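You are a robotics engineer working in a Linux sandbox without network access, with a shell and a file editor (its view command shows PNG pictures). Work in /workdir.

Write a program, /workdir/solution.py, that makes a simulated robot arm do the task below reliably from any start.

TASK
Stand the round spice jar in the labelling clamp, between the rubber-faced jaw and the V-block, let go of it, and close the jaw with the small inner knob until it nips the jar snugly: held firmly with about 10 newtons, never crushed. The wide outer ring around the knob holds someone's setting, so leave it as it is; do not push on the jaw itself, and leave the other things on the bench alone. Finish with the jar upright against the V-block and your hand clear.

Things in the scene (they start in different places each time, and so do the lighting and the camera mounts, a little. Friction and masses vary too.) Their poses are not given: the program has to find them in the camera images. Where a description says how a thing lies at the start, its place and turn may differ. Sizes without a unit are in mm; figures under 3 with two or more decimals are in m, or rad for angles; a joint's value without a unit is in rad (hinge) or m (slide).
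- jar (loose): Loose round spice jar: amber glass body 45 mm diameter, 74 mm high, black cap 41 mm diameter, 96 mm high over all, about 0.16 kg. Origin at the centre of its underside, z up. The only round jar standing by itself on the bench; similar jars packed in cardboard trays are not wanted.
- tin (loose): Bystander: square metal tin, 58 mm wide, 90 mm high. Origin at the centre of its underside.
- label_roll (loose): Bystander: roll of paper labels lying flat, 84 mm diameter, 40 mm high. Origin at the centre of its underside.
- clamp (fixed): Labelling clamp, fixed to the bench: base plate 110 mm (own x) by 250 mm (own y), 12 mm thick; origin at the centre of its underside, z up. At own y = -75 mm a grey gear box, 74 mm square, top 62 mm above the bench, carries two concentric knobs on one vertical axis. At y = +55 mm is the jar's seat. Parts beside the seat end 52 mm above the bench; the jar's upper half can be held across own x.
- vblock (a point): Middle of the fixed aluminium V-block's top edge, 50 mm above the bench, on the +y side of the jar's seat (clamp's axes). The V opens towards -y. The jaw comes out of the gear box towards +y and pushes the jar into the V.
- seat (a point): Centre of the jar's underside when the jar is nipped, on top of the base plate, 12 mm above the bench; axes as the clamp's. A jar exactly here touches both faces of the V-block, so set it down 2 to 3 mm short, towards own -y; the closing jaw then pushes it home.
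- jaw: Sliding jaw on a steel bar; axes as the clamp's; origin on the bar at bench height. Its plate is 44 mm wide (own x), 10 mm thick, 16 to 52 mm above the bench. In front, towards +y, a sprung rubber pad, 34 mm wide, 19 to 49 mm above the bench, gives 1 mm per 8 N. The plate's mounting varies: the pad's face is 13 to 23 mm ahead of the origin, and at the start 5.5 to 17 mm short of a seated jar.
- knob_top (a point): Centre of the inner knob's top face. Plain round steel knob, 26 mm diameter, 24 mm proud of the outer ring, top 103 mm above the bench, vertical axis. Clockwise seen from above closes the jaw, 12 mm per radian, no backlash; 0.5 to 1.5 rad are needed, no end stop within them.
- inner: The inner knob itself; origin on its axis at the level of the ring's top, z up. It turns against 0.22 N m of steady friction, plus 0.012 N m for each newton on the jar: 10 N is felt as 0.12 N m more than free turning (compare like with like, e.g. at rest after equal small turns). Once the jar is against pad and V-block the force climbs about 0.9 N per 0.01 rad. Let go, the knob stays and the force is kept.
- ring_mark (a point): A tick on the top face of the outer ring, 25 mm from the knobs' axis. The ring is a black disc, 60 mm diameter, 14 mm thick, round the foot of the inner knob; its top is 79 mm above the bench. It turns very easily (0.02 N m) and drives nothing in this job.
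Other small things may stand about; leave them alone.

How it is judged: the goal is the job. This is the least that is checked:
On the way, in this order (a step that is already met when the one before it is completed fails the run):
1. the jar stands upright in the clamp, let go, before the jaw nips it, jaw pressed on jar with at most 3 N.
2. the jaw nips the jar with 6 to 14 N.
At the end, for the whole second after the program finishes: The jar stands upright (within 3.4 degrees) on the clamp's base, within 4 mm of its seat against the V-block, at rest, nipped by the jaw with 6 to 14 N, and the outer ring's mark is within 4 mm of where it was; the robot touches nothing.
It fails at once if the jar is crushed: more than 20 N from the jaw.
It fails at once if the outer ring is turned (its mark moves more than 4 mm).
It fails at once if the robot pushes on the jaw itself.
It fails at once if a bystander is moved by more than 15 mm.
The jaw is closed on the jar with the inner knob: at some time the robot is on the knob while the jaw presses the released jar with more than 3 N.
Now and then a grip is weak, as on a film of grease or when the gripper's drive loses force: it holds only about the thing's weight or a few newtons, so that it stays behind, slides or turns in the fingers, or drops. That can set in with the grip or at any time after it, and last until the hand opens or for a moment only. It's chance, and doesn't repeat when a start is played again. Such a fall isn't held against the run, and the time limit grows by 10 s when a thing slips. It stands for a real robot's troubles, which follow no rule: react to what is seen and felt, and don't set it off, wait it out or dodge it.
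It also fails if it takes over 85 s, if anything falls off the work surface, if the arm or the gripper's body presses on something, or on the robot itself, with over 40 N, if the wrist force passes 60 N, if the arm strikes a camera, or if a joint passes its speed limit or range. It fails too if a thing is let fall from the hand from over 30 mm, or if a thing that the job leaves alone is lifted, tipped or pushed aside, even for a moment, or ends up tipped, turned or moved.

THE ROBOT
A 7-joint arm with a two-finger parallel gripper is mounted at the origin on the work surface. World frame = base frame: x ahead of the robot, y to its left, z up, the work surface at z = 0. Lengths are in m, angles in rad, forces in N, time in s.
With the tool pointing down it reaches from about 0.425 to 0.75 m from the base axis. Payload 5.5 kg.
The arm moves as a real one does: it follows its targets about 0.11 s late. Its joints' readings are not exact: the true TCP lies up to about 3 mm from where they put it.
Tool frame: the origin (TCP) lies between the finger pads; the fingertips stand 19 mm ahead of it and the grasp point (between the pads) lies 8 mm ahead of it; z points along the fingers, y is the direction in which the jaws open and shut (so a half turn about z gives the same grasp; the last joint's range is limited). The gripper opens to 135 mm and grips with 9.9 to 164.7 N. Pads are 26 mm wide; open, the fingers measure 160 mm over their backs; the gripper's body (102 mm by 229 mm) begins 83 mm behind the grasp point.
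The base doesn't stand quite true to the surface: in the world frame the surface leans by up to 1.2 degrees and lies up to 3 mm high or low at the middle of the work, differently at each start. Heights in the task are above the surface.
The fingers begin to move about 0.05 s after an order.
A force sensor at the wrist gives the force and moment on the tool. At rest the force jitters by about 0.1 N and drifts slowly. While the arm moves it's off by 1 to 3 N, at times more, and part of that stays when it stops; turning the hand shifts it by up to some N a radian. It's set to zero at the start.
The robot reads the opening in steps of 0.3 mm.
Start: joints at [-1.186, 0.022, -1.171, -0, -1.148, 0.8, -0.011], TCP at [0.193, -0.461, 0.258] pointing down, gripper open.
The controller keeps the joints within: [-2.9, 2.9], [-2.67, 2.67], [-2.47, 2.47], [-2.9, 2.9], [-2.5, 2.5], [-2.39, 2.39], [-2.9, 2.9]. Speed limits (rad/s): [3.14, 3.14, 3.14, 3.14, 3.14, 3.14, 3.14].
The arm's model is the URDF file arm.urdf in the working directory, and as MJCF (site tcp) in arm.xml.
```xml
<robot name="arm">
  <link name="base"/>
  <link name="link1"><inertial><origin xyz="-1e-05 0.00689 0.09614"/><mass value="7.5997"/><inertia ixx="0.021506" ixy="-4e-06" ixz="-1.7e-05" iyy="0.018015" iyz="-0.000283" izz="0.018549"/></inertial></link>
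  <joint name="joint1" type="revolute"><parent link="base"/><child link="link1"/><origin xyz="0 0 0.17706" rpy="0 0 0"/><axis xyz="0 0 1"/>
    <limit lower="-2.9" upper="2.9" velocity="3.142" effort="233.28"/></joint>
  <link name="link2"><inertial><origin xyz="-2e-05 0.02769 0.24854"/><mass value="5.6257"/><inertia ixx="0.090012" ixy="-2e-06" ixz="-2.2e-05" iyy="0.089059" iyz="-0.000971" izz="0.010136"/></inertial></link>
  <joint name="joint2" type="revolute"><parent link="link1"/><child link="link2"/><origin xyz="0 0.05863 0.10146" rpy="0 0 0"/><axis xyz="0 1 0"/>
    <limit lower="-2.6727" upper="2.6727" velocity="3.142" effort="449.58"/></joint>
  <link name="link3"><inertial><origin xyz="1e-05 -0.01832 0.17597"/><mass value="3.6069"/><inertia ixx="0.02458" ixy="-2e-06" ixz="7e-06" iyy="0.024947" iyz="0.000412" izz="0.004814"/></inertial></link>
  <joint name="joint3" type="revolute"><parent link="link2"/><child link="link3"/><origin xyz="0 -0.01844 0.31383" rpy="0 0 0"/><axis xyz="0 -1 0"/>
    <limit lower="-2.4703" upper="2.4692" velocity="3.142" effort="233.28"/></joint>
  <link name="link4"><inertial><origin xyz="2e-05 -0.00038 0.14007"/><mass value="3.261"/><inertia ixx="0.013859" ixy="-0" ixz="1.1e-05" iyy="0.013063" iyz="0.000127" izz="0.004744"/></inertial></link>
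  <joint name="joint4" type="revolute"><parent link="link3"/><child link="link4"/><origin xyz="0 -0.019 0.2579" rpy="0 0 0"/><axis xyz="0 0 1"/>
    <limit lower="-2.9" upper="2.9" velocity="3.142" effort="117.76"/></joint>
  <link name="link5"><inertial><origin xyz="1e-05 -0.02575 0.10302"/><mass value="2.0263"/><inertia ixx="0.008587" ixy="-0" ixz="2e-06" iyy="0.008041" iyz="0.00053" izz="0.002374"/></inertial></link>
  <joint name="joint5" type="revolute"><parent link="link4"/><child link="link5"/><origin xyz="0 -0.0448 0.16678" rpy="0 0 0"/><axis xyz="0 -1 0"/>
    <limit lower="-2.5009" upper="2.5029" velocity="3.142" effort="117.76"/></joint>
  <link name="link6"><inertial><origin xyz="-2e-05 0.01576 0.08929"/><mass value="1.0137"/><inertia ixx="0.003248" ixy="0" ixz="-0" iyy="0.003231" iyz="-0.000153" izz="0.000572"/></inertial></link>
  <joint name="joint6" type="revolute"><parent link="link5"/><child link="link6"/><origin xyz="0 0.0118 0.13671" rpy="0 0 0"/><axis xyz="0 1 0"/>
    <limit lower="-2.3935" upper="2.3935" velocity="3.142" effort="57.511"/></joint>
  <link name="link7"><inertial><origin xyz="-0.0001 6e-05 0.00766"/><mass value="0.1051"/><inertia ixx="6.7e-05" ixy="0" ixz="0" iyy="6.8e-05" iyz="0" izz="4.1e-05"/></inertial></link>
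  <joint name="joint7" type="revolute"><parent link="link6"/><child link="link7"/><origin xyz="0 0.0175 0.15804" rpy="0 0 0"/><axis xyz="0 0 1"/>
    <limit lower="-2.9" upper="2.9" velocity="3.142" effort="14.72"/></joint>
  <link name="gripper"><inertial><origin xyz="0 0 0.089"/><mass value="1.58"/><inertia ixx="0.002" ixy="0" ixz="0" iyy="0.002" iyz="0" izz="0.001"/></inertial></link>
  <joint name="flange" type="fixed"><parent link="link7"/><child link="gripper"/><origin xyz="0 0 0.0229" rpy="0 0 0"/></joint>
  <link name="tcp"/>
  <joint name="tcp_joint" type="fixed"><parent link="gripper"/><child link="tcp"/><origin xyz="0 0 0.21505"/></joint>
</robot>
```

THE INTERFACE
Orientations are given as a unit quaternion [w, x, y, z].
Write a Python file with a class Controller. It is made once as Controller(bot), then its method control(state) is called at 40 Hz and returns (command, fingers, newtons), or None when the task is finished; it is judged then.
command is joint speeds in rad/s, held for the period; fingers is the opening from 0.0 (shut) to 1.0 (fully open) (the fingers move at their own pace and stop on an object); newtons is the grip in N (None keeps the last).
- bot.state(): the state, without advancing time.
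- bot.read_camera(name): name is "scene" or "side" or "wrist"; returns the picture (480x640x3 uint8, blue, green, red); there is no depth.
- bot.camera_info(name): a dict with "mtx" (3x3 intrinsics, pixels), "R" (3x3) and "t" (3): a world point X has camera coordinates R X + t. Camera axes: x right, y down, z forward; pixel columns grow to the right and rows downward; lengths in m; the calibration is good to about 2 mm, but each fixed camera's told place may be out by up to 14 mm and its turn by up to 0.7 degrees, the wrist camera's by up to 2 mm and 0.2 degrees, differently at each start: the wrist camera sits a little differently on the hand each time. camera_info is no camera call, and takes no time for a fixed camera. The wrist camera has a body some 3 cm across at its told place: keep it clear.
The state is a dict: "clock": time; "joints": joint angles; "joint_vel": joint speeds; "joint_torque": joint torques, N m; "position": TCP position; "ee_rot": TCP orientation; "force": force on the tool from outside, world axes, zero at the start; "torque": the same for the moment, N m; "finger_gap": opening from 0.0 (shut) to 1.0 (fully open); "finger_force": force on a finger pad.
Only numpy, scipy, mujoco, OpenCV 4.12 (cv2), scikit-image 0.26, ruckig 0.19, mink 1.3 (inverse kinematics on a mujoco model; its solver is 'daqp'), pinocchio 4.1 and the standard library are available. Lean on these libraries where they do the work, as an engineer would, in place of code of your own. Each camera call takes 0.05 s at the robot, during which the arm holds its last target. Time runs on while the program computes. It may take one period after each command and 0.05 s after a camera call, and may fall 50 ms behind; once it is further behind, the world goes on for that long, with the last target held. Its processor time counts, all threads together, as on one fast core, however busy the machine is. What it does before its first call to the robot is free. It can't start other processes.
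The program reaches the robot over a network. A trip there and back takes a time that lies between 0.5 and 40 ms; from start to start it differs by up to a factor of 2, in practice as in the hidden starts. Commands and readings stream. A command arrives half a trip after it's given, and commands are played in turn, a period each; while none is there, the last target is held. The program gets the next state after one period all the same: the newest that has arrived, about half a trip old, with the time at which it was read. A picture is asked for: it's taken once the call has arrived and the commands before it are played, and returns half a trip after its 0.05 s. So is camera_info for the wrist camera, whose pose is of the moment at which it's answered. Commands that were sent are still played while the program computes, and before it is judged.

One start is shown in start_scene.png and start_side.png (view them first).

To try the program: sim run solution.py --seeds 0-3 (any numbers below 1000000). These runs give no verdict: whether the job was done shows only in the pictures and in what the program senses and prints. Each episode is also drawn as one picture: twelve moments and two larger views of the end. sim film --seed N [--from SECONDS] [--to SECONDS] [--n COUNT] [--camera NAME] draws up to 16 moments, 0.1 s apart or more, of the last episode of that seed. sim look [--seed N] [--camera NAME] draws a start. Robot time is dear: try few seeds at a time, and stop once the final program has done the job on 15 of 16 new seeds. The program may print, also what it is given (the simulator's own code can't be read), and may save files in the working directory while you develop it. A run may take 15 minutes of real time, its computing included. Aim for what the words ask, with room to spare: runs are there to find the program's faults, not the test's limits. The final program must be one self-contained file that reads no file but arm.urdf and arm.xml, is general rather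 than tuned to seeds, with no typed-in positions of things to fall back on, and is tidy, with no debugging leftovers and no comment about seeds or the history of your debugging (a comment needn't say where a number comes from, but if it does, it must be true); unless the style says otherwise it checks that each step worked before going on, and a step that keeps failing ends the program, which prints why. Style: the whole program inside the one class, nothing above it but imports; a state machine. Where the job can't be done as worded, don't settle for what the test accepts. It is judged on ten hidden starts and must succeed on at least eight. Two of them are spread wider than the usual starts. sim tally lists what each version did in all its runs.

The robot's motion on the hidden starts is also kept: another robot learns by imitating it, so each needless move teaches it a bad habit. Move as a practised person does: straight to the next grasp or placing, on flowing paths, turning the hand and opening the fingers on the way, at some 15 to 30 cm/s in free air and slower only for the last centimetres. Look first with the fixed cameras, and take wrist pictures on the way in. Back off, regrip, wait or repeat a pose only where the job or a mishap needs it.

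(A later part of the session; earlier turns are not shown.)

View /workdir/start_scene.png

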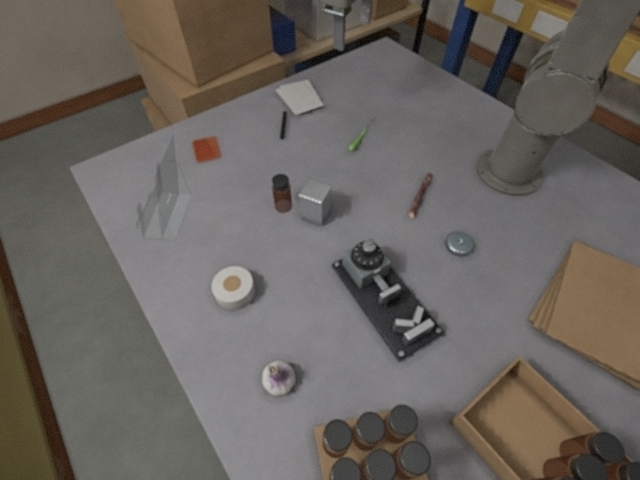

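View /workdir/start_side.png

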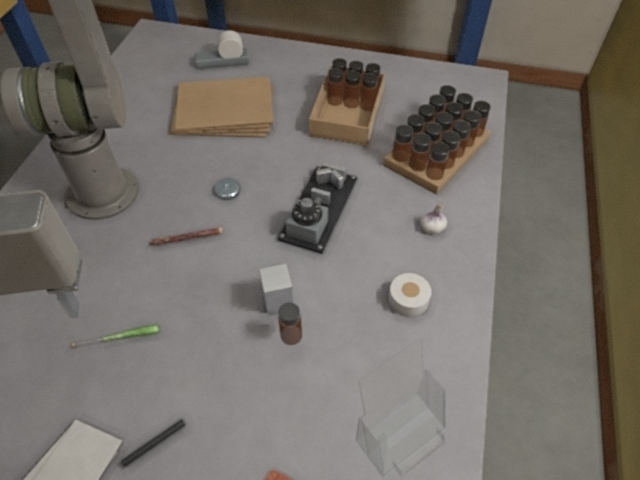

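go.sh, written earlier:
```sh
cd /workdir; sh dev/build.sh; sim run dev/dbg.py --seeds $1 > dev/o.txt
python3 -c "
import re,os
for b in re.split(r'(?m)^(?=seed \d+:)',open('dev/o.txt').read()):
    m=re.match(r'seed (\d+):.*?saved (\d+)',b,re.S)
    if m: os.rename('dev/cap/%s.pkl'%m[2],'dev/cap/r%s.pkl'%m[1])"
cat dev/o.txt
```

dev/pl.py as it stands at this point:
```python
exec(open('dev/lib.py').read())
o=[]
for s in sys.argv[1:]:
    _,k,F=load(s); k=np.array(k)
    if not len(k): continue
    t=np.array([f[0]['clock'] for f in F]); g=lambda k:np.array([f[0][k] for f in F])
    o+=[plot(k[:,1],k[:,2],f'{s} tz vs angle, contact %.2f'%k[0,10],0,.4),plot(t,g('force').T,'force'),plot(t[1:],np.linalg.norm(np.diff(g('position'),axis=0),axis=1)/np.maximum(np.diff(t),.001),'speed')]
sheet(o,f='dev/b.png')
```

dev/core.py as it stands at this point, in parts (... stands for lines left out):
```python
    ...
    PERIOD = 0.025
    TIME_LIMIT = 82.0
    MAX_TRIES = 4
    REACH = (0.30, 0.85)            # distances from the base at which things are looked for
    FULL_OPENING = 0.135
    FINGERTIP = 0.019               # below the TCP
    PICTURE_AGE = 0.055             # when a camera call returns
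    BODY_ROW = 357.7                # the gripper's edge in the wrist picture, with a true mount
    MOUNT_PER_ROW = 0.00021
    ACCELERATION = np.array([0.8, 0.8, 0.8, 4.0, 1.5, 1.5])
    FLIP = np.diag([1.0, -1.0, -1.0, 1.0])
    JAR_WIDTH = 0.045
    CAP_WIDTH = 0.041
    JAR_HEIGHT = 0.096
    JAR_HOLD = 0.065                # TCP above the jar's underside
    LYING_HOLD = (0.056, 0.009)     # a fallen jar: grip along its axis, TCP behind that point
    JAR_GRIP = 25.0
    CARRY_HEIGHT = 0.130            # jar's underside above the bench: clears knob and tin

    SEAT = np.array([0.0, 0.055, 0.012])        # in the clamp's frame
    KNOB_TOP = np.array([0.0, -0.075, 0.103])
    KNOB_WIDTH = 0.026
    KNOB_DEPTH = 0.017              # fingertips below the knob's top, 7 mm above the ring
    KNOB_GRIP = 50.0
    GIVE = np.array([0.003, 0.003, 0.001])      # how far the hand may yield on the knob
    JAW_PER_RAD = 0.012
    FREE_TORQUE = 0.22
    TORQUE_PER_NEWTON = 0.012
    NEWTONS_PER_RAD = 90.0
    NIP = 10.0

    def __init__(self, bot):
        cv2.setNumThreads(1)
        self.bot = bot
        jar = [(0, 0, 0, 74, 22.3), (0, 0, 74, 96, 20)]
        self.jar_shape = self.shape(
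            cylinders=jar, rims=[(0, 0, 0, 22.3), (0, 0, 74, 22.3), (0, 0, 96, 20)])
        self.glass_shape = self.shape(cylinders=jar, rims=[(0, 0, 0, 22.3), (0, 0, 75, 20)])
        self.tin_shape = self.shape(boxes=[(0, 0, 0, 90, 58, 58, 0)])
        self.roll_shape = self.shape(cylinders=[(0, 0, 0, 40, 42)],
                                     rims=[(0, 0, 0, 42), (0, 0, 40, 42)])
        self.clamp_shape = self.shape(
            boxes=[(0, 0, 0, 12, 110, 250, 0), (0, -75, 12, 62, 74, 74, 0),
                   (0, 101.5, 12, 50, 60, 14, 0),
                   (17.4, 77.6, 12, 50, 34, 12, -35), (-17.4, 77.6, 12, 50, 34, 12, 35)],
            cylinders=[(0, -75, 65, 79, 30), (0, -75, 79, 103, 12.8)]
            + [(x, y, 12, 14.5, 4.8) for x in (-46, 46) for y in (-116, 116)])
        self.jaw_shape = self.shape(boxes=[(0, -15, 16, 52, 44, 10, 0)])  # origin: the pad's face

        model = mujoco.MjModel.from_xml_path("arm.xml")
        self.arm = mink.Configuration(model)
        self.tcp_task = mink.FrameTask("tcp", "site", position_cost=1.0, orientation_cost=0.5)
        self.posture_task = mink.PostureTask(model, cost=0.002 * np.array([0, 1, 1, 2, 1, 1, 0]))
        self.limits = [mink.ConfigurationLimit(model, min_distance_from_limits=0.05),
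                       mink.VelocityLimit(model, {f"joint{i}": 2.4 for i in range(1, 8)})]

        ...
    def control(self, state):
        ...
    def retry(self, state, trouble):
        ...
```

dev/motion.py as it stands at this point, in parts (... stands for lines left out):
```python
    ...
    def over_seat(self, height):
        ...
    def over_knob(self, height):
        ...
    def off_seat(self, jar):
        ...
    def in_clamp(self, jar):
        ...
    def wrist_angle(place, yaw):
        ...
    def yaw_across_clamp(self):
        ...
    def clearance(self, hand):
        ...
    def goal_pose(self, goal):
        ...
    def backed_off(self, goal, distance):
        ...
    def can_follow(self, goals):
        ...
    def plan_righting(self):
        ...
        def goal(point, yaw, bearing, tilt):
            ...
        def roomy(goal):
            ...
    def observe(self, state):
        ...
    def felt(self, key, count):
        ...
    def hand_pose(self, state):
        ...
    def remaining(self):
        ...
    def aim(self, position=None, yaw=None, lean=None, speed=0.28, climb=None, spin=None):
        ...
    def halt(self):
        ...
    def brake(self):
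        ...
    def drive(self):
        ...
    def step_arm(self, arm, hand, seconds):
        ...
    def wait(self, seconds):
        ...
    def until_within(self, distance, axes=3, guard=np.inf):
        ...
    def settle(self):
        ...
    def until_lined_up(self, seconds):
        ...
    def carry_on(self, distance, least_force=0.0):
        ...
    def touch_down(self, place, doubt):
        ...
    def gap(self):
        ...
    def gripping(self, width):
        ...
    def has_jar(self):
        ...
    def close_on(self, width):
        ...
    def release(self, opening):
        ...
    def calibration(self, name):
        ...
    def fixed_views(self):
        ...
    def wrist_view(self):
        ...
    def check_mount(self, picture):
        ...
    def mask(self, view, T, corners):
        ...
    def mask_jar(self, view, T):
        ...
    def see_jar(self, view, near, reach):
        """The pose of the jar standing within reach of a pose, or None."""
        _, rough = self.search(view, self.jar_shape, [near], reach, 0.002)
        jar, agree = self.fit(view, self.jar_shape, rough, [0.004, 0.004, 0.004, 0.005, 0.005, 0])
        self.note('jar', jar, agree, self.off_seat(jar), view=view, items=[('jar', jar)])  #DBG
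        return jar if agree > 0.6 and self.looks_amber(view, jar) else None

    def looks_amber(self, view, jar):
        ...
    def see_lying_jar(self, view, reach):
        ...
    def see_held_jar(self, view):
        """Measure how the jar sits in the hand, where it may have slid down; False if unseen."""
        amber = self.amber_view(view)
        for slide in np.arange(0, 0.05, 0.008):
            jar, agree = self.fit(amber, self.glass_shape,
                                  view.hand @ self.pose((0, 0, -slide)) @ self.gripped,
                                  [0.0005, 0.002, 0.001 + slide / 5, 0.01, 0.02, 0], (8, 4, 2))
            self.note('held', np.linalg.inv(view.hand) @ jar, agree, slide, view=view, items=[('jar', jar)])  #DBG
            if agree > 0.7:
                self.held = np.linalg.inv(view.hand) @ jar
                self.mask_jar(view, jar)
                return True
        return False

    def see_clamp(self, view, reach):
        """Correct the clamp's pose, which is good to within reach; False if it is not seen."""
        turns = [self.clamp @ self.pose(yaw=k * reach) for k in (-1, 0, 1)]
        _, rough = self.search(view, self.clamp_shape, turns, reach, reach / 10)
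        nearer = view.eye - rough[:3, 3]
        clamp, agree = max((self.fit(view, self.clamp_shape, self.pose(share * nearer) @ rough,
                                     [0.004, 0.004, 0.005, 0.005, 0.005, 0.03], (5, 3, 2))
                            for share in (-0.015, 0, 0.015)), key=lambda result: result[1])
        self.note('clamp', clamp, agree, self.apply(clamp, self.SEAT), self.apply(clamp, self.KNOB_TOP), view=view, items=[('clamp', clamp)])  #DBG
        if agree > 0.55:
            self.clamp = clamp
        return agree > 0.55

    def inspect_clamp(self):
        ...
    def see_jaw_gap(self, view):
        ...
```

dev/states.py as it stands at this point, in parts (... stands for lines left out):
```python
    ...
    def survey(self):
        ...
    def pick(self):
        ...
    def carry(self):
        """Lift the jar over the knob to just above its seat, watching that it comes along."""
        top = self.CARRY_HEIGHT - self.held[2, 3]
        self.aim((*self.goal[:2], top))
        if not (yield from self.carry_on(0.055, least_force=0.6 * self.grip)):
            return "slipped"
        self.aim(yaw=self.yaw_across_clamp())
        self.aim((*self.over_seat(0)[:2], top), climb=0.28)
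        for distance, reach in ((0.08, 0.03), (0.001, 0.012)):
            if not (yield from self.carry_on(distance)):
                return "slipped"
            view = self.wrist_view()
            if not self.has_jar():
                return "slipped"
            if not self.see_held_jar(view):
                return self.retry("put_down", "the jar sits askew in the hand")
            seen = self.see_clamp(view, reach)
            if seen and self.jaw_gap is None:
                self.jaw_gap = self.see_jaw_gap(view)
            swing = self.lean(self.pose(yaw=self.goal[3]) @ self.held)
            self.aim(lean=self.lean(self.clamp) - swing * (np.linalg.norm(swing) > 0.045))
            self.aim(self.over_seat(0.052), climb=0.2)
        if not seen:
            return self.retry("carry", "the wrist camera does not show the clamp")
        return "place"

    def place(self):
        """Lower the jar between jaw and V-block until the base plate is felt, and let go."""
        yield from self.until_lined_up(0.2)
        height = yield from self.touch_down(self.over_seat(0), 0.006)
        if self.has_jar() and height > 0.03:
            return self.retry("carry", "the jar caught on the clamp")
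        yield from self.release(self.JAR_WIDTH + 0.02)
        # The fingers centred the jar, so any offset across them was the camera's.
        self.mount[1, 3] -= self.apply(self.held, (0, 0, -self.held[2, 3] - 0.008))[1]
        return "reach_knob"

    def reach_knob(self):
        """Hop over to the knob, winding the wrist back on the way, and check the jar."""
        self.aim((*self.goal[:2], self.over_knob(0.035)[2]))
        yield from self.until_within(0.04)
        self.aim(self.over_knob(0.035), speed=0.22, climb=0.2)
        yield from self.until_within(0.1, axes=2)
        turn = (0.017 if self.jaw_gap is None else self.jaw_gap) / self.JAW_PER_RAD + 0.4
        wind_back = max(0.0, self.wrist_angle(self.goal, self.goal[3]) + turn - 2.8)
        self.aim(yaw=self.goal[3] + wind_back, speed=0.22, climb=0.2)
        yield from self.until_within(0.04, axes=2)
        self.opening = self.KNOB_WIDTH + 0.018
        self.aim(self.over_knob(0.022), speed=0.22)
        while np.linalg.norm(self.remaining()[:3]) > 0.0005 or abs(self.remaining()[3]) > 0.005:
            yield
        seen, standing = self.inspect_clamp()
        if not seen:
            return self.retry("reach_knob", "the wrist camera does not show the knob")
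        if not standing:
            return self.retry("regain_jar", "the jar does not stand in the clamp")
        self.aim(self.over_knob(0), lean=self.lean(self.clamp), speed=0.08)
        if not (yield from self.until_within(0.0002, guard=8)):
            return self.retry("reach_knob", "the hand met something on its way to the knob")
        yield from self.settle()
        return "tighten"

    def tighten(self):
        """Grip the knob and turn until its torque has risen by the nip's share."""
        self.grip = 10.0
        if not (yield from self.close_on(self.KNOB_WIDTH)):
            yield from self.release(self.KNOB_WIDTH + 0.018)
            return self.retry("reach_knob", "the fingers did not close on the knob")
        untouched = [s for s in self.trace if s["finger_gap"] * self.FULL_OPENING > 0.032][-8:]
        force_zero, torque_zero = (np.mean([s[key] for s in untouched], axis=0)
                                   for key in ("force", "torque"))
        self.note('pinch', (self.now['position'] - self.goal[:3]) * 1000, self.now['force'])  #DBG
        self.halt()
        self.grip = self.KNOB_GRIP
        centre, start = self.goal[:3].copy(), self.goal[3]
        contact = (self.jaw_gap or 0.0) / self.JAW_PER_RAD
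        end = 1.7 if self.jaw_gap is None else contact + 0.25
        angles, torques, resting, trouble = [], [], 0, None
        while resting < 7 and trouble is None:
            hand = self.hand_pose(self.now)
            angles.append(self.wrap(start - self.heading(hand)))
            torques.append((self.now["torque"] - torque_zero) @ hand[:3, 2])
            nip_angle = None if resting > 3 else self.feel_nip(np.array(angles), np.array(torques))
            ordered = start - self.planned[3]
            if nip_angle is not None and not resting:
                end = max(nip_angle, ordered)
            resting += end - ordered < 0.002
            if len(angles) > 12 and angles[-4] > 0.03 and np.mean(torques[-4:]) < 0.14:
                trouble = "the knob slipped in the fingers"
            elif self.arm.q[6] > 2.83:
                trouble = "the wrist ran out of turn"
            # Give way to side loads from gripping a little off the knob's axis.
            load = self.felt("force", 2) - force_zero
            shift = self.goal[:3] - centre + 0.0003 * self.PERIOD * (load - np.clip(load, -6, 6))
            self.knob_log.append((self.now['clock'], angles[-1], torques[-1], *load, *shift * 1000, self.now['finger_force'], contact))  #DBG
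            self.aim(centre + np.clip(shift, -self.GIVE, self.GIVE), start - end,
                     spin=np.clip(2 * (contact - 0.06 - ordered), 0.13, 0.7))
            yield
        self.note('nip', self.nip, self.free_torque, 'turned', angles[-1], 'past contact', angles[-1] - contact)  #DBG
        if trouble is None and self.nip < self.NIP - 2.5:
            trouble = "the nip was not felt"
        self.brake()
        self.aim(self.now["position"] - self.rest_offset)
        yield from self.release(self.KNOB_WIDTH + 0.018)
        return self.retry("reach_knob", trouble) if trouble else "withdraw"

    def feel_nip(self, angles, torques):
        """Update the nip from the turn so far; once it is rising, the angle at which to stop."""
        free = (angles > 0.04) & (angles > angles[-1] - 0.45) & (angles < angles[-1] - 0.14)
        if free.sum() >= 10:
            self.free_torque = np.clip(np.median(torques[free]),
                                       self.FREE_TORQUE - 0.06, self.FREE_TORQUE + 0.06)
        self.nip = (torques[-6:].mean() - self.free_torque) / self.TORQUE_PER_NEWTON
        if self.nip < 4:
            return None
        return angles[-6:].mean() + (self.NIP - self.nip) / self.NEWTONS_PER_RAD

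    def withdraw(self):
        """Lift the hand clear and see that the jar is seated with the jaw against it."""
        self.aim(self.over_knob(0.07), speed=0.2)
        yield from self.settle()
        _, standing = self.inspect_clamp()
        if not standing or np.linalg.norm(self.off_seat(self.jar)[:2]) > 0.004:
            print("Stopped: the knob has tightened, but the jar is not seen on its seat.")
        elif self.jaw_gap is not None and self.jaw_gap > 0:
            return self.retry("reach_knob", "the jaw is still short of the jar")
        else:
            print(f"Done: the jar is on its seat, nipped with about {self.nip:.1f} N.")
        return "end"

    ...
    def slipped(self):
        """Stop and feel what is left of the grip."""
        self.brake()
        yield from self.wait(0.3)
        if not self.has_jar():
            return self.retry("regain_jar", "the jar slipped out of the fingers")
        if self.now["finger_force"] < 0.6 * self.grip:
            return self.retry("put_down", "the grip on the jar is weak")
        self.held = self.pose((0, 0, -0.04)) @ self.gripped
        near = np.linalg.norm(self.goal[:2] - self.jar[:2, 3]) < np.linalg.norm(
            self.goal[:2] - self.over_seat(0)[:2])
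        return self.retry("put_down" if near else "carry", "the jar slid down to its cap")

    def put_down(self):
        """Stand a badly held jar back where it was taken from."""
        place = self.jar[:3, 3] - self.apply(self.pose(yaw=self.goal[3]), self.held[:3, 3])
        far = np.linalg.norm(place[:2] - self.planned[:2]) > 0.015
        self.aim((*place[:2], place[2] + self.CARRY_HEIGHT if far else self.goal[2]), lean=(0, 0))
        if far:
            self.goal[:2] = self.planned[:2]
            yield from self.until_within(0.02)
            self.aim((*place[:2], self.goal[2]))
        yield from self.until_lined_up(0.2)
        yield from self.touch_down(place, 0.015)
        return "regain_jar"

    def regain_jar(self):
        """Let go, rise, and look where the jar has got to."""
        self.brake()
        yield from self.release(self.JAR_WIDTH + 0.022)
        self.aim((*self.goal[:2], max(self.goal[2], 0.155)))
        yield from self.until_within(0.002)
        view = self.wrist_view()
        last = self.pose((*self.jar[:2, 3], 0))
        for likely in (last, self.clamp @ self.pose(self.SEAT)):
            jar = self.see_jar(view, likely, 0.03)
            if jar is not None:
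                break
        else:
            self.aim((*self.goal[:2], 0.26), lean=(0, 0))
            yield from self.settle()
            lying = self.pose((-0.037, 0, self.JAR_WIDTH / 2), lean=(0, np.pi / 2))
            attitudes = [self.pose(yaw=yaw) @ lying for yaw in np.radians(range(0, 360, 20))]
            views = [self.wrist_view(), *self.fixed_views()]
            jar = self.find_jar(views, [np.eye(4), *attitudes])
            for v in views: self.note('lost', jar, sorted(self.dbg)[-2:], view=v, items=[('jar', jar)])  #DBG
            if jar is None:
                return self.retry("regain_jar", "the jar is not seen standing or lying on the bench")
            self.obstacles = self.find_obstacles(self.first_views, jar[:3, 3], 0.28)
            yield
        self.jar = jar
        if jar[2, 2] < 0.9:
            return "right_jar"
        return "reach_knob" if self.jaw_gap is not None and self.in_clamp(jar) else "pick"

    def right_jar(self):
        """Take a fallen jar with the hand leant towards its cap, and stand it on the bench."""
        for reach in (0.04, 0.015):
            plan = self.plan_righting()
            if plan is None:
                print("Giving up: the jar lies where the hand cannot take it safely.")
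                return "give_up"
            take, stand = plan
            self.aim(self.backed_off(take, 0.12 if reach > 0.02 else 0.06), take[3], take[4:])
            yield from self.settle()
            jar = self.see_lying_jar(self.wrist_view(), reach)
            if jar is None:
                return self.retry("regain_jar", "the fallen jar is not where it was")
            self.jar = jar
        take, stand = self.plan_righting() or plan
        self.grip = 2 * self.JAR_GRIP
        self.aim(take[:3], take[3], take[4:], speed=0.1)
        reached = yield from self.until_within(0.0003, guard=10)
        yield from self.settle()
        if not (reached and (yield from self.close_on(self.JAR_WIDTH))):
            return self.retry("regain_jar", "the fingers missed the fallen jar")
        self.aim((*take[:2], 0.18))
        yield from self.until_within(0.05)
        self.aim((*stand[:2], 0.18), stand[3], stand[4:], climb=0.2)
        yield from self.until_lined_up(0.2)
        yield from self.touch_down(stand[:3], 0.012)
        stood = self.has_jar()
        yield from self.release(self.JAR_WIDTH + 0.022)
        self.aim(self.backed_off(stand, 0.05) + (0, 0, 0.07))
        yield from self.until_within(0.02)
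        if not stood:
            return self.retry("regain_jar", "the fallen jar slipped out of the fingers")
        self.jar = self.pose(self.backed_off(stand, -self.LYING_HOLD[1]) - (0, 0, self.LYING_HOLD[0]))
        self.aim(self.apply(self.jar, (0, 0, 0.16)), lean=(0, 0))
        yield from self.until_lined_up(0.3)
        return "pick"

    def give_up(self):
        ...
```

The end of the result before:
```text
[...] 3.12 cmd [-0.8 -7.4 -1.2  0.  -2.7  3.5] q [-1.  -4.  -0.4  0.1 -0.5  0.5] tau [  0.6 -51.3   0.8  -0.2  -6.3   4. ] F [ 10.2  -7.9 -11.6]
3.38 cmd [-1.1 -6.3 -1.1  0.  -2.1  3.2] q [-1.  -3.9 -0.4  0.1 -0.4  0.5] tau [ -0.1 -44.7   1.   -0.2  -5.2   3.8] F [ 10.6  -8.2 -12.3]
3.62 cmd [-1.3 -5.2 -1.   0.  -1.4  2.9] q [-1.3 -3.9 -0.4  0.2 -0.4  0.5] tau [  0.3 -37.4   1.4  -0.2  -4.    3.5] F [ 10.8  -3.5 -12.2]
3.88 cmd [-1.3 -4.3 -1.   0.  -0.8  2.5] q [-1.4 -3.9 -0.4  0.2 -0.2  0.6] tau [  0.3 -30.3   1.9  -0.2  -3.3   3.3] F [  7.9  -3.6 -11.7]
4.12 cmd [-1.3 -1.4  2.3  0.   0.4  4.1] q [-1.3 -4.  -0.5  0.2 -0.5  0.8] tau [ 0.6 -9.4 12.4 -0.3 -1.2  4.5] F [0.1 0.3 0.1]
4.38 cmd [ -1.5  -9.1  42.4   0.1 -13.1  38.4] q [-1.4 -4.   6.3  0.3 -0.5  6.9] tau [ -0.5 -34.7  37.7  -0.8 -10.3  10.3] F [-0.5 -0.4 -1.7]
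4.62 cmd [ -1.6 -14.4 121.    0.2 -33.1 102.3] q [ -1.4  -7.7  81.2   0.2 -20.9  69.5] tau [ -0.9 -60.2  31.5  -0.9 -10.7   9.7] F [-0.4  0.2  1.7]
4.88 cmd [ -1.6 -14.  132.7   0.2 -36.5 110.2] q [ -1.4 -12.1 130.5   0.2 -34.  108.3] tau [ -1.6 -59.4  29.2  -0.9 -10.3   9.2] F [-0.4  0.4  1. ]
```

```bash
cd /workdir; cat > dev/t2.py <<'E'
exec(open('dev/lib.py').read())
np.set_printoptions(precision=1,linewidth=200)
B=[(0,0,0,12,110,250,0),(0,-75,12,62,74,74,0),(0,101.5,12,50,60,14,0),(17.4,77.6,12,50,34,12,-35),(-17.4,77.6,12,50,34,12,35)]
S=[(x,y,12,14.5,4.8) for x in(-46,46) for y in(-116,116)]; C=[(0,-75,65,79,29.8),(0,-75,79,103,12.8)]+S
sr=[(x,y,z,r) for x,y,_,z,r in S]; k=(0,-75,103,12.8)
V={'base':(None,.005),'lean':(None,.012),'bot':(sr+[k,(0,-75,79,29.6),(0,-75,65,29.8)],.012),'bot62':(sr+[k,(0,-75,79,29.6),(0,-75,63,30.5)],.012),'notop':(sr+[k,k],.012),'k2':(sr+[k,k,(0,-75,79,29.3)],.012)}
D={s:load(s) for s in sys.argv[1:]}
for name,(rims,l) in V.items():
    sh=c.shape(B,C,rims); R=[]
    for s,(N,kl,F) in D.items():
        kl=np.array(kl); m=(kl[:,2]>.27)&(kl[:,1]>kl[-1,1]-.1); knee=np.median(kl[m,1]-(kl[m,2]-.228)/1.08); r=[]; K=[]
        for n,j in zip([n for n in N if n[0]=='clamp'][-2:],[n for n in N if n[0]=='jar'][-2:]):
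            v=view(n); T=n[7][0][1]; T=c.pose(T[:3,3],c.heading(T),c.lean(T)*.5); d=v.eye-T[:3,3]
            c.clamp,q=max((c.fit(v,sh,c.pose(a*d)@T,[.004,.004,.005,l,l,.03],(5,3,2,2)) for a in(-.015,0,.015)),key=lambda r:r[1])
            r.append(c.see_jaw_gap(v)); K.append(c.apply(c.clamp,c.KNOB_TOP))
        R.append(np.r_[r[0]-knee*.012,r[1]+(kl[-1,1]-knee)*.012,c.off_seat(j[7][0][1]),K[0]-K[1]]*1e3)
    R=np.array(R); print(name,R.mean(0).round(2).tolist(),R.std(0).round(2).tolist())
E
python3 dev/t2.py 0 1 2 3 4 5
```

```text
base [-0.68, -0.18, -0.41, 0.77, -2.11, -0.12, -0.44, -0.69] [0.6, 0.15, 0.15, 0.12, 0.34, 0.38, 0.52, 1.06]
lean [-0.61, -0.43, -0.42, 0.81, -1.69, 0.24, -0.36, -0.08] [0.44, 0.38, 0.19, 0.37, 0.85, 0.53, 0.22, 0.51]
bot [-0.41, -0.26, -0.45, 0.67, -2.14, 0.03, -0.23, 0.05] [0.26, 0.19, 0.17, 0.14, 0.54, 0.36, 0.14, 0.33]
bot62 [-0.83, -0.48, -0.42, 0.87, -1.81, 0.25, -0.38, -0.28] [0.61, 0.36, 0.18, 0.37, 0.85, 0.5, 0.24, 0.81]
notop [-0.8, -0.27, -0.44, 0.57, -1.94, 0.15, -0.53, -0.39] [0.6, 0.14, 0.15, 0.19, 0.53, 0.33, 0.4, 0.93]
k2 [-0.82, -0.27, -0.47, 0.68, -2.17, -0.0, -0.38, -0.38] [0.62, 0.17, 0.13, 0.15, 0.58, 0.3, 0.35, 0.81]
```

```bash
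cd /workdir; python3 - <<'E'
exec(open('dev/ed.py').read())
f='dev/core.py'
between(f,"        self.clamp_shape =","        model = mujoco",'''        screws = [(x, y) for x in (-46, 46) for y in (-116, 116)]
        self.clamp_shape = self.shape(
            boxes=[(0, 0, 0, 12, 110, 250, 0), (0, -75, 12, 62, 74, 74, 0),     # plate, gear box
                   (0, 101.5, 12, 50, 60, 14, 0),                               # V-block
                   (17.4, 77.6, 12, 50, 34, 12, -35), (-17.4, 77.6, 12, 50, 34, 12, 35)],
            cylinders=[(0, -75, 65, 79, 29.8), (0, -75, 79, 103, 12.8),         # ring, knob
                       *[(x, y, 12, 14.5, 4.8) for x, y in screws]],
            rims=[(0, -75, 65, 29.8), (0, -75, 79, 29.6), (0, -75, 103, 12.8),
                  *[(x, y, 14.5, 4.8) for x, y in screws]])
        self.jaw_shape = self.shape(boxes=[(0, -14.7, 16, 52, 44, 10, 0)])      # y = 0: pad's face

''')
between(f,"    GIVE =","    JAW_PER_RAD","    KNOB_LOAD = 40.0                # side load on the knob at which the hand lets go\n")
sub(f,"KNOB_GRIP = 50.0","KNOB_GRIP = 35.0"); sub(f,"maxlen=40","maxlen=80"); sub(f,"(0, 0, 96, 20)])","(0, 0, 96, 19.9)])")
f='dev/motion.py'
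sub(f,"[0.004, 0.004, 0.005, 0.005, 0.005, 0.03], (5, 3, 2))","[0.004, 0.004, 0.005, 0.01, 0.01, 0.03], (5, 3, 2))")
sub(f,"                self.mask_jar(view, jar)\n",'''                self.mask_jar(view, jar)
                # The fingers centre the jar, so any offset across them is the camera mount's.
                self.mount[1, 3] -= self.apply(self.held, (0, 0, -self.held[2, 3] - 0.008))[1]
''')
sub(f,"        return jar if agree > 0.6 and self.looks_amber(view, jar) else None","        column, row = self.project(view, self.apply(jar, (0, 0, self.JAR_HEIGHT / 2)))\n        in_sight = 10 < column < 630 and 0 < row < 330\n        return jar if agree > 0.6 and in_sight and self.looks_amber(view, jar) else None")
f='dev/states.py'
between(f,"        # The fingers centred","        return \"reach_knob\"","")
between(f,"            if not self.has_jar():\n                return \"slipped\"","            seen = self.see_clamp",'''            if not (self.has_jar() and self.see_held_jar(view)):
                return "slipped"
''')
sub(f,"self.aim(lean=self.lean(self.clamp) - swing * (np.linalg.norm(swing) > 0.045))","self.aim(lean=-swing if np.linalg.norm(swing) > 0.06 else (0, 0))")
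sub(f,"self.aim(self.over_knob(0), lean=self.lean(self.clamp), speed=0.08)","self.aim(self.over_knob(0), speed=0.08)")
sub(f,"self.aim(self.over_knob(0.035), speed=0.22, climb=0.2)","self.aim(self.over_knob(0.035), lean=(0, 0), speed=0.22, climb=0.2)")
between(f,"        if self.now[\"finger_force\"] < 0.6","    def put_down",'''        if self.gripping(self.CAP_WIDTH):
            self.held = self.pose((0, 0, -0.04)) @ self.gripped
            if np.linalg.norm(self.goal[:2] - self.jar[:2, 3]) > 0.015:
                return self.retry("carry", "the jar slid down to its cap")
        return self.retry("put_down", "the jar is badly held")

''')
between(f,"        self.halt()\n        self.grip = self.KNOB_GRIP","    def withdraw",'''        self.grip = self.KNOB_GRIP
        # A slightly raised target keeps the arm from settling its weight onto the knob.
        self.aim(self.goal[:3] + (0, 0, 0.0005))
        trouble = yield from self.turn_knob(force_zero, torque_zero)
        self.brake()
        yield from self.release(self.KNOB_WIDTH + 0.018)
        return self.retry("reach_knob", trouble) if trouble else "withdraw"

    def turn_knob(self, force_zero, torque_zero):
        """Turn briskly up to the jar, then slowly into the nip; returns what went wrong, if any."""
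        start = self.goal[3]
        contact = (self.jaw_gap or 0.0) / self.JAW_PER_RAD
        furthest = end = 1.7 if self.jaw_gap is None else max(contact + 0.25, 0.04)
        slowest = 0.05 if contact < 0.05 and self.jaw_gap is not None else 0.13
        angles, torques, resting = np.empty(0), np.empty(0), 0
        while resting < 7:
            hand = self.hand_pose(self.now)
            angles = np.append(angles, self.wrap(start - self.heading(hand)))
            torques = np.append(torques, (self.now["torque"] - torque_zero) @ hand[:3, 2])
            self.knob_log.append((self.now['clock'], angles[-1], torques[-1], *self.now['force'], 0, 0, 0, self.now['finger_force'], contact))  #DBG
            if len(angles) > 12 and angles[-4] > 0.02 and torques[-4:].mean() < 0.13:
                return "the knob slipped in the fingers"
            if np.linalg.norm(self.felt("force", 2) - force_zero) > self.KNOB_LOAD:
                return "the hand bears too hard on the knob"
            if self.arm.q[6] > 2.83:
                return "the wrist ran out of turn"
            if resting < 4:
                self.feel_nip(angles, torques)
            ordered = start - self.planned[3]
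            if not resting:
                rising = self.nip > (4 if angles[-1] > contact - 0.2 else 8)
                nipped = angles[-6:].mean() + (self.NIP - self.nip) / self.NEWTONS_PER_RAD
                end = max(nipped, ordered) if rising else furthest
            if resting or end - ordered < 0.002:
                resting += 1
            self.aim(yaw=start - end, spin=np.clip(2.5 * (contact - 0.03 - ordered), slowest, 0.7))
            yield
        self.note('nip', self.nip, self.free_torque, 'turned', angles[-1], 'past contact', angles[-1] - contact)  #DBG
        return None if self.nip > self.NIP - 3 else "the nip was not felt"

    def feel_nip(self, angles, torques):
        """The force on the jar: the latest torque, less that of free turning a little earlier."""
        free = (angles > 0.04) & (angles > angles[-1] - 0.45) & (angles < angles[-1] - 0.14)
        if free.sum() >= 10:
            self.free_torque = np.clip(np.median(torques[free]),
                                       self.FREE_TORQUE - 0.06, self.FREE_TORQUE + 0.06)
        self.nip = (torques[-6:].mean() - self.free_torque) / self.TORQUE_PER_NEWTON

''')
sub(f,'''            self.aim(self.backed_off(take, 0.12 if reach > 0.02 else 0.06), take[3], take[4:])
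''','''            self.aim((*self.backed_off(take, distance)[:2], self.goal[2]), take[3], take[4:])
            yield from self.until_lined_up(0.3)
            self.aim(self.backed_off(take, distance))
''')
sub(f,"for reach in (0.04, 0.015):","for distance, reach in ((0.14, 0.04), (0.07, 0.015)):")
sub(f,"stand[:3], 0.012","stand[:3], 0.009")
sub(f,"self.touch_down(place, 0.015)","self.touch_down(place, 0.012)")
E
cat > dev/sum.py <<'E'
exec(open('dev/lib.py').read())
for s in sys.argv[1:]:
    N,k,F=load(s); k=np.array(k)
    if not len(k): continue
    m=(k[:,1]>k[-1,1]-.3); a,t=k[m,1],k[m,2]
    from scipy.optimize import least_squares
    x=least_squares(lambda x:x[0]+x[1]*np.maximum(a-x[2],0)-t,[.22,1,a[-1]-.1]).x
    fk=np.linalg.norm(k[:,3:6],axis=1)
    print(s,'free %.3f slope %.2f N-by-angle %.1f knee-contact %.3f  knob load start %.0f max %.0f'%(x[0],x[1],(a[-1]-x[2])*90,x[2]-k[-1,10],fk[2],fk.max()))
E
sh dev/go.sh 4-9 | grep -v -e amber -e state -e drawn -e ' clamp <' -e 'mount'; python3 dev/sum.py 4 5 6 7 8 9;  python3 dev/pl.py 4 5 6 7 8 9
```

View /workdir/dev/b.png

```text
seed 4: ran (15.97 s, 0.57 s of it while the program computed)
  peaks (forces smoothed over 0.04 s; joint_speed as a share of its limit): {'wrist_N': 13.14, 'joint_speed': 0.45}
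  printed:
    0.61 yaw 0.0 0.195
    1.97 jar <[ 526.6 -332.7    3. ] y0.000 l[-0.005  0.002]> 0.9554 [ 0.1636 -0.46   -0.009 ]
    2.73 jar <[ 526.4 -332.7    1.8] y-0.000 l[-0.004  0.009]> 0.9545 [ 0.1634 -0.46   -0.0102]
    5.76 held <[ -0.1   0.9 -65.8] y-0.000 l[ 0.008 -0.003]> 1.0 0.0
    5.76 jaw 0.0112 0.95
    6.50 held <[ -0.2   0.5 -65.7] y0.000 l[ 0.009 -0.003]> 1.0 0.0
    7.65 touch -0.0002 [-0.2308  0.7056  2.2849]
    9.32 jaw 0.0109 1.0
    9.32 jar <[550.1 157.9  13.5] y-0.381 l[0.002 0.011]> 0.8364 [ 0.0006 -0.0016  0.0005]
    10.19 pinch [0.3771 0.0491 0.9541] [-2.9611 -0.2999  5.256 ]
    13.62 nip 8.0224 0.2165 turned 1.0238 past contact 0.1135
    14.61 jaw -0.0012 1.0
    14.61 jar <[549.7 160.7  12. ] y-0.381 l[0.005 0.011]> 0.8739 [-0.0002  0.0005 -0.0015]
    Done: the jar is on its seat, nipped with about 8.0 N.
    saved 1799217304842910197
seed 5: ran (15.6 s, 0.52 s of it while the program computed)
  peaks (forces smoothed over 0.04 s; joint_speed as a share of its limit): {'wrist_N': 18.54, 'joint_speed': 0.45}
  printed:
    0.53 yaw 0.0 0.034
    2.27 jar <[ 499.9 -105.9   -3. ] y0.000 l[ 0.012 -0.005]> 0.9636 [-0.1088 -0.1958 -0.015 ]
    2.98 jar <[ 497.7 -106.1   -1.2] y0.000 l[ 0.013 -0.   ]> 0.964 [-0.1109 -0.1963 -0.0132]
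    5.14 held <[  0.6   0.  -64.6] y-0.000 l[ 0.001 -0.02 ]> 1.0 0.0
    5.14 jaw 0.0155 1.0
    5.88 held <[  0.7   0.2 -64.7] y0.000 l[ 0.003 -0.021]> 0.9714 0.0
    6.73 touch 0.0022 [-0.3159 -0.6907  1.8506]
    8.37 jaw 0.0148 1.0
    8.37 jar <[646.9  65.2  11.2] y-0.204 l[0.02  0.001]> 0.9273 [ 0.0008 -0.0018 -0.0011]
    9.24 pinch [0.6424 0.0164 1.0629] [-1.2236  4.8513  5.8551]
    13.24 nip 8.6672 0.2173 turned 1.3633 past contact 0.1263
    14.22 jaw -0.0013 1.0
    14.22 jar <[646.3  68.3  11.3] y-0.200 l[ 0.024 -0.005]> 0.8482 [-0.0002  0.0004 -0.0011]
    Done: the jar is on its seat, nipped with about 8.7 N.
    saved 1799217304294533560
seed 6: ran (15.14 s, 0.44 s of it while the program computed)
  peaks (forces smoothed over 0.04 s; joint_speed as a share of its limit): {'wrist_N': 9.85, 'joint_speed': 0.27}
  printed:
    0.53 yaw 0.0 0.034
    2.38 jar <[ 584.4 -169.3    3.5] y0.000 l[0.002 0.004]> 0.9643 [-0.0571 -0.2347 -0.0085]
    3.02 jar <[ 582.7 -169.7    1.7] y0.000 l[0.001 0.012]> 0.9375 [-0.0588 -0.2353 -0.0103]
    5.18 held <[ -0.3   0.6 -65.4] y0.000 l[ 0.01  -0.014]> 0.9412 0.0
    5.18 jaw 0.0117 1.0
    5.88 held <[ -0.2   0.7 -65.5] y0.000 l[ 0.013 -0.014]> 1.0 0.0
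    6.97 touch 0.0004 [-0.138  -0.0623  3.0502]
    8.44 jaw 0.011 1.0
    8.44 jar <[659.3  54.2  15.8] y-0.112 l[0.009 0.014]> 0.8763 [ 0.0015 -0.0015  0.0011]
    9.37 pinch [ 0.3701 -0.2029  1.4034] [-3.975  -0.7883  7.8713]
    12.79 nip 7.7294 0.2356 turned 1.0314 past contact 0.1142
    13.78 jaw -0.001 1.0
    13.78 jar <[659.6  55.6  17. ] y-0.119 l[0.013 0.013]> 0.8596 [ 0.0001 -0.0003  0.001 ]
    Done: the jar is on its seat, nipped with about 7.7 N.
    saved 1799217304860792734
seed 7: ran (22.52 s, 0.53 s of it while the program computed)
  peaks (forces smoothed over 0.04 s; joint_speed as a share of its limit): {'wrist_N': 27.67, 'joint_speed': 0.32}
  printed:
    0.54 yaw 0.0 0.195
    1.75 jar <[ 501.1 -447.7   -6.1] y0.000 l[ 0.007 -0.008]> 0.9298 [ 0.0821 -0.6444 -0.0181]
    2.36 jar <[ 501.4 -446.7   -4.8] y-0.000 l[ 0.009 -0.011]> 0.9464 [ 0.0821 -0.6433 -0.0168]
    3.5 s: the jar is badly held; trying again.
    4.63 no touch
    5.59 jar <[ 501.5 -447.1   -5.3] y0.000 l[ 0.004 -0.006]> 0.9643 [ 0.0823 -0.6437 -0.0173]
    5.59 yaw 0.0 0.1897
    5.65 jar <[ 501.6 -447.    -5.6] y0.000 l[ 0.007 -0.009]> 0.9375 [ 0.0824 -0.6435 -0.0176]
    6.21 jar <[ 501.5 -446.9   -4.5] y0.000 l[ 0.008 -0.01 ]> 0.9464 [ 0.0823 -0.6435 -0.0165]
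    7.3 s: the jar is badly held; trying again.
    7.66 touch 0.0249 [ 0.9746  0.6697 15.4611]
    8.50 jar <[ 500.9 -446.9   -4.5] y0.000 l[ 0.004 -0.007]> 0.9732 [ 0.0817 -0.6436 -0.0165]
    8.50 yaw 0.0 0.1905
    8.56 jar <[ 501.  -446.9   -5. ] y0.000 l[ 0.007 -0.009]> 0.9643 [ 0.0818 -0.6435 -0.017 ]
    9.10 jar <[ 501.  -446.9   -5.7] y0.000 l[ 0.007 -0.011]> 0.9554 [ 0.0819 -0.6436 -0.0177]
    12.73 held <[  1.3   0.5 -65.7] y-0.000 l[-0.005 -0.026]> 0.9394 0.0
    12.73 jaw 0.0072 1.0
    13.44 held <[  1.3  -0.1 -65.7] y-0.000 l[-0.004 -0.026]> 0.9444 0.0
    14.59 touch -0.0002 [-0.4471 -0.7872  2.6589]
    16.05 jaw 0.0066 0.95
    16.05 jar <[588.5 192.3  18.7] y-0.244 l[ 0.017 -0.014]> 0.9062 [ 0.0022 -0.0023  0.0009]
    17.00 pinch [0.5942 0.4247 1.183 ] [-1.3966 -0.9984  6.3649]
    20.15 nip 9.3454 0.2342 turned 0.6824 past contact 0.1365
    21.13 jaw -0.0013 1.0
    21.13 jar <[587.6 195.3  16.8] y-0.249 l[ 0.02  -0.013]> 0.8909 [-0.0002  0.0002 -0.0019]
    Done: the jar is on its seat, nipped with about 9.3 N.
    saved 1799217319859282064
seed 8: ran (15.56 s, 0.42 s of it while the program computed)
  peaks (forces smoothed over 0.04 s; joint_speed as a share of its limit): {'wrist_N': 8.71, 'joint_speed': 0.22}
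  printed:
    0.52 yaw 0.0 0.0256
    1.73 jar <[ 462.1 -311.4   -2. ] y0.000 l[-0. -0.]> 0.9375 [-0.173 -0.448 -0.014]
    2.33 jar <[ 460.2 -311.1   -0.5] y-0.000 l[-0.002  0.002]> 0.9459 [-0.1747 -0.4472 -0.0125]
    5.28 held <[  0.2   1.1 -64.9] y0.000 l[ 0.001 -0.009]> 1.0 0.0
    5.28 jaw 0.0096 0.7
    5.97 held <[  0.3   0.2 -64.8] y-0.000 l[ 0.002 -0.011]> 1.0 0.0
    7.14 touch -0.0005 [0.0365 0.2612 2.7723]
    8.62 jaw 0.0092 1.0
    8.62 jar <[509.7 178.4  11.5] y0.250 l[0.001 0.003]> 0.9192 [ 0.0012 -0.0012  0.0005]
    9.57 pinch [0.438  0.0719 0.5999] [-2.6716  0.4859  1.2302]
    13.22 nip 8.9085 0.224 turned 0.9449 past contact 0.1758
    14.21 jaw -0.0014 1.0
    14.21 jar <[508.5 180.2  12.1] y0.252 l[0.009 0.003]> 0.8421 [-0.      0.0001  0.0001]
    Done: the jar is on its seat, nipped with about 8.9 N.
    saved 1799217320225295139
seed 9: ran (15.54 s, 0.53 s of it while the program computed)
  peaks (forces smoothed over 0.04 s; joint_speed as a share of its limit): {'wrist_N': 17.95, 'joint_speed': 0.23}
  printed:
    0.57 yaw 0.0 0.06
    2.68 jar <[619.7 -69.8  -2.6] y0.000 l[0.002 0.   ]> 0.8584 [-0.0171 -0.2837 -0.0146]
    3.37 jar <[617.9 -69.5  -0.6] y0.000 l[-0.004  0.007]> 0.9364 [-0.0187 -0.2829 -0.0126]
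    5.80 held <[ -0.2   0.1 -64.3] y0.000 l[ 0.008 -0.006]> 0.9714 0.0
    5.80 jaw 0.0104 0.7
    6.56 held <[ -0.2   0.6 -64.3] y0.000 l[ 0.011 -0.007]> 1.0 0.0
    7.38 touch 0.0024 [-0.311  -1.7429  6.2972]
    8.85 jaw 0.0089 1.0
    8.85 jar <[572.8 204.9   7.5] y0.244 l[-0.004  0.01 ]> 0.8586 [ 0.0009 -0.0009 -0.0007]
    9.78 pinch [-0.0292 -0.0366  0.417 ] [-12.6319  -2.7212  10.2738]
    13.20 nip 8.3821 0.2164 turned 0.8923 past contact 0.1474
    14.19 jaw -0.0009 1.0
    14.19 jar <[572. 207.  10.] y0.243 l[0.004 0.01 ]> 0.807 [-0.0004  0.0001 -0.0003]
    Done: the jar is on its seat, nipped with about 8.4 N.
    saved 1799217320804721702
6 run
4 free 0.216 slope 0.81 N-by-angle 11.2 knee-contact -0.011  knob load start 7 max 14
5 free 0.217 slope 0.88 N-by-angle 11.4 knee-contact -0.001  knob load start 9 max 18
6 free 0.243 slope 1.07 N-by-angle 8.0 knee-contact 0.025  knob load start 10 max 11
7 free 0.237 slope 0.96 N-by-angle 11.0 knee-contact 0.014  knob load start 7 max 15
8 free 0.225 slope 0.83 N-by-angle 12.3 knee-contact 0.039  knob load start 3 max 9
9 free 0.221 slope 1.01 N-by-angle 9.2 knee-contact 0.045  knob load start 18 max 18
```

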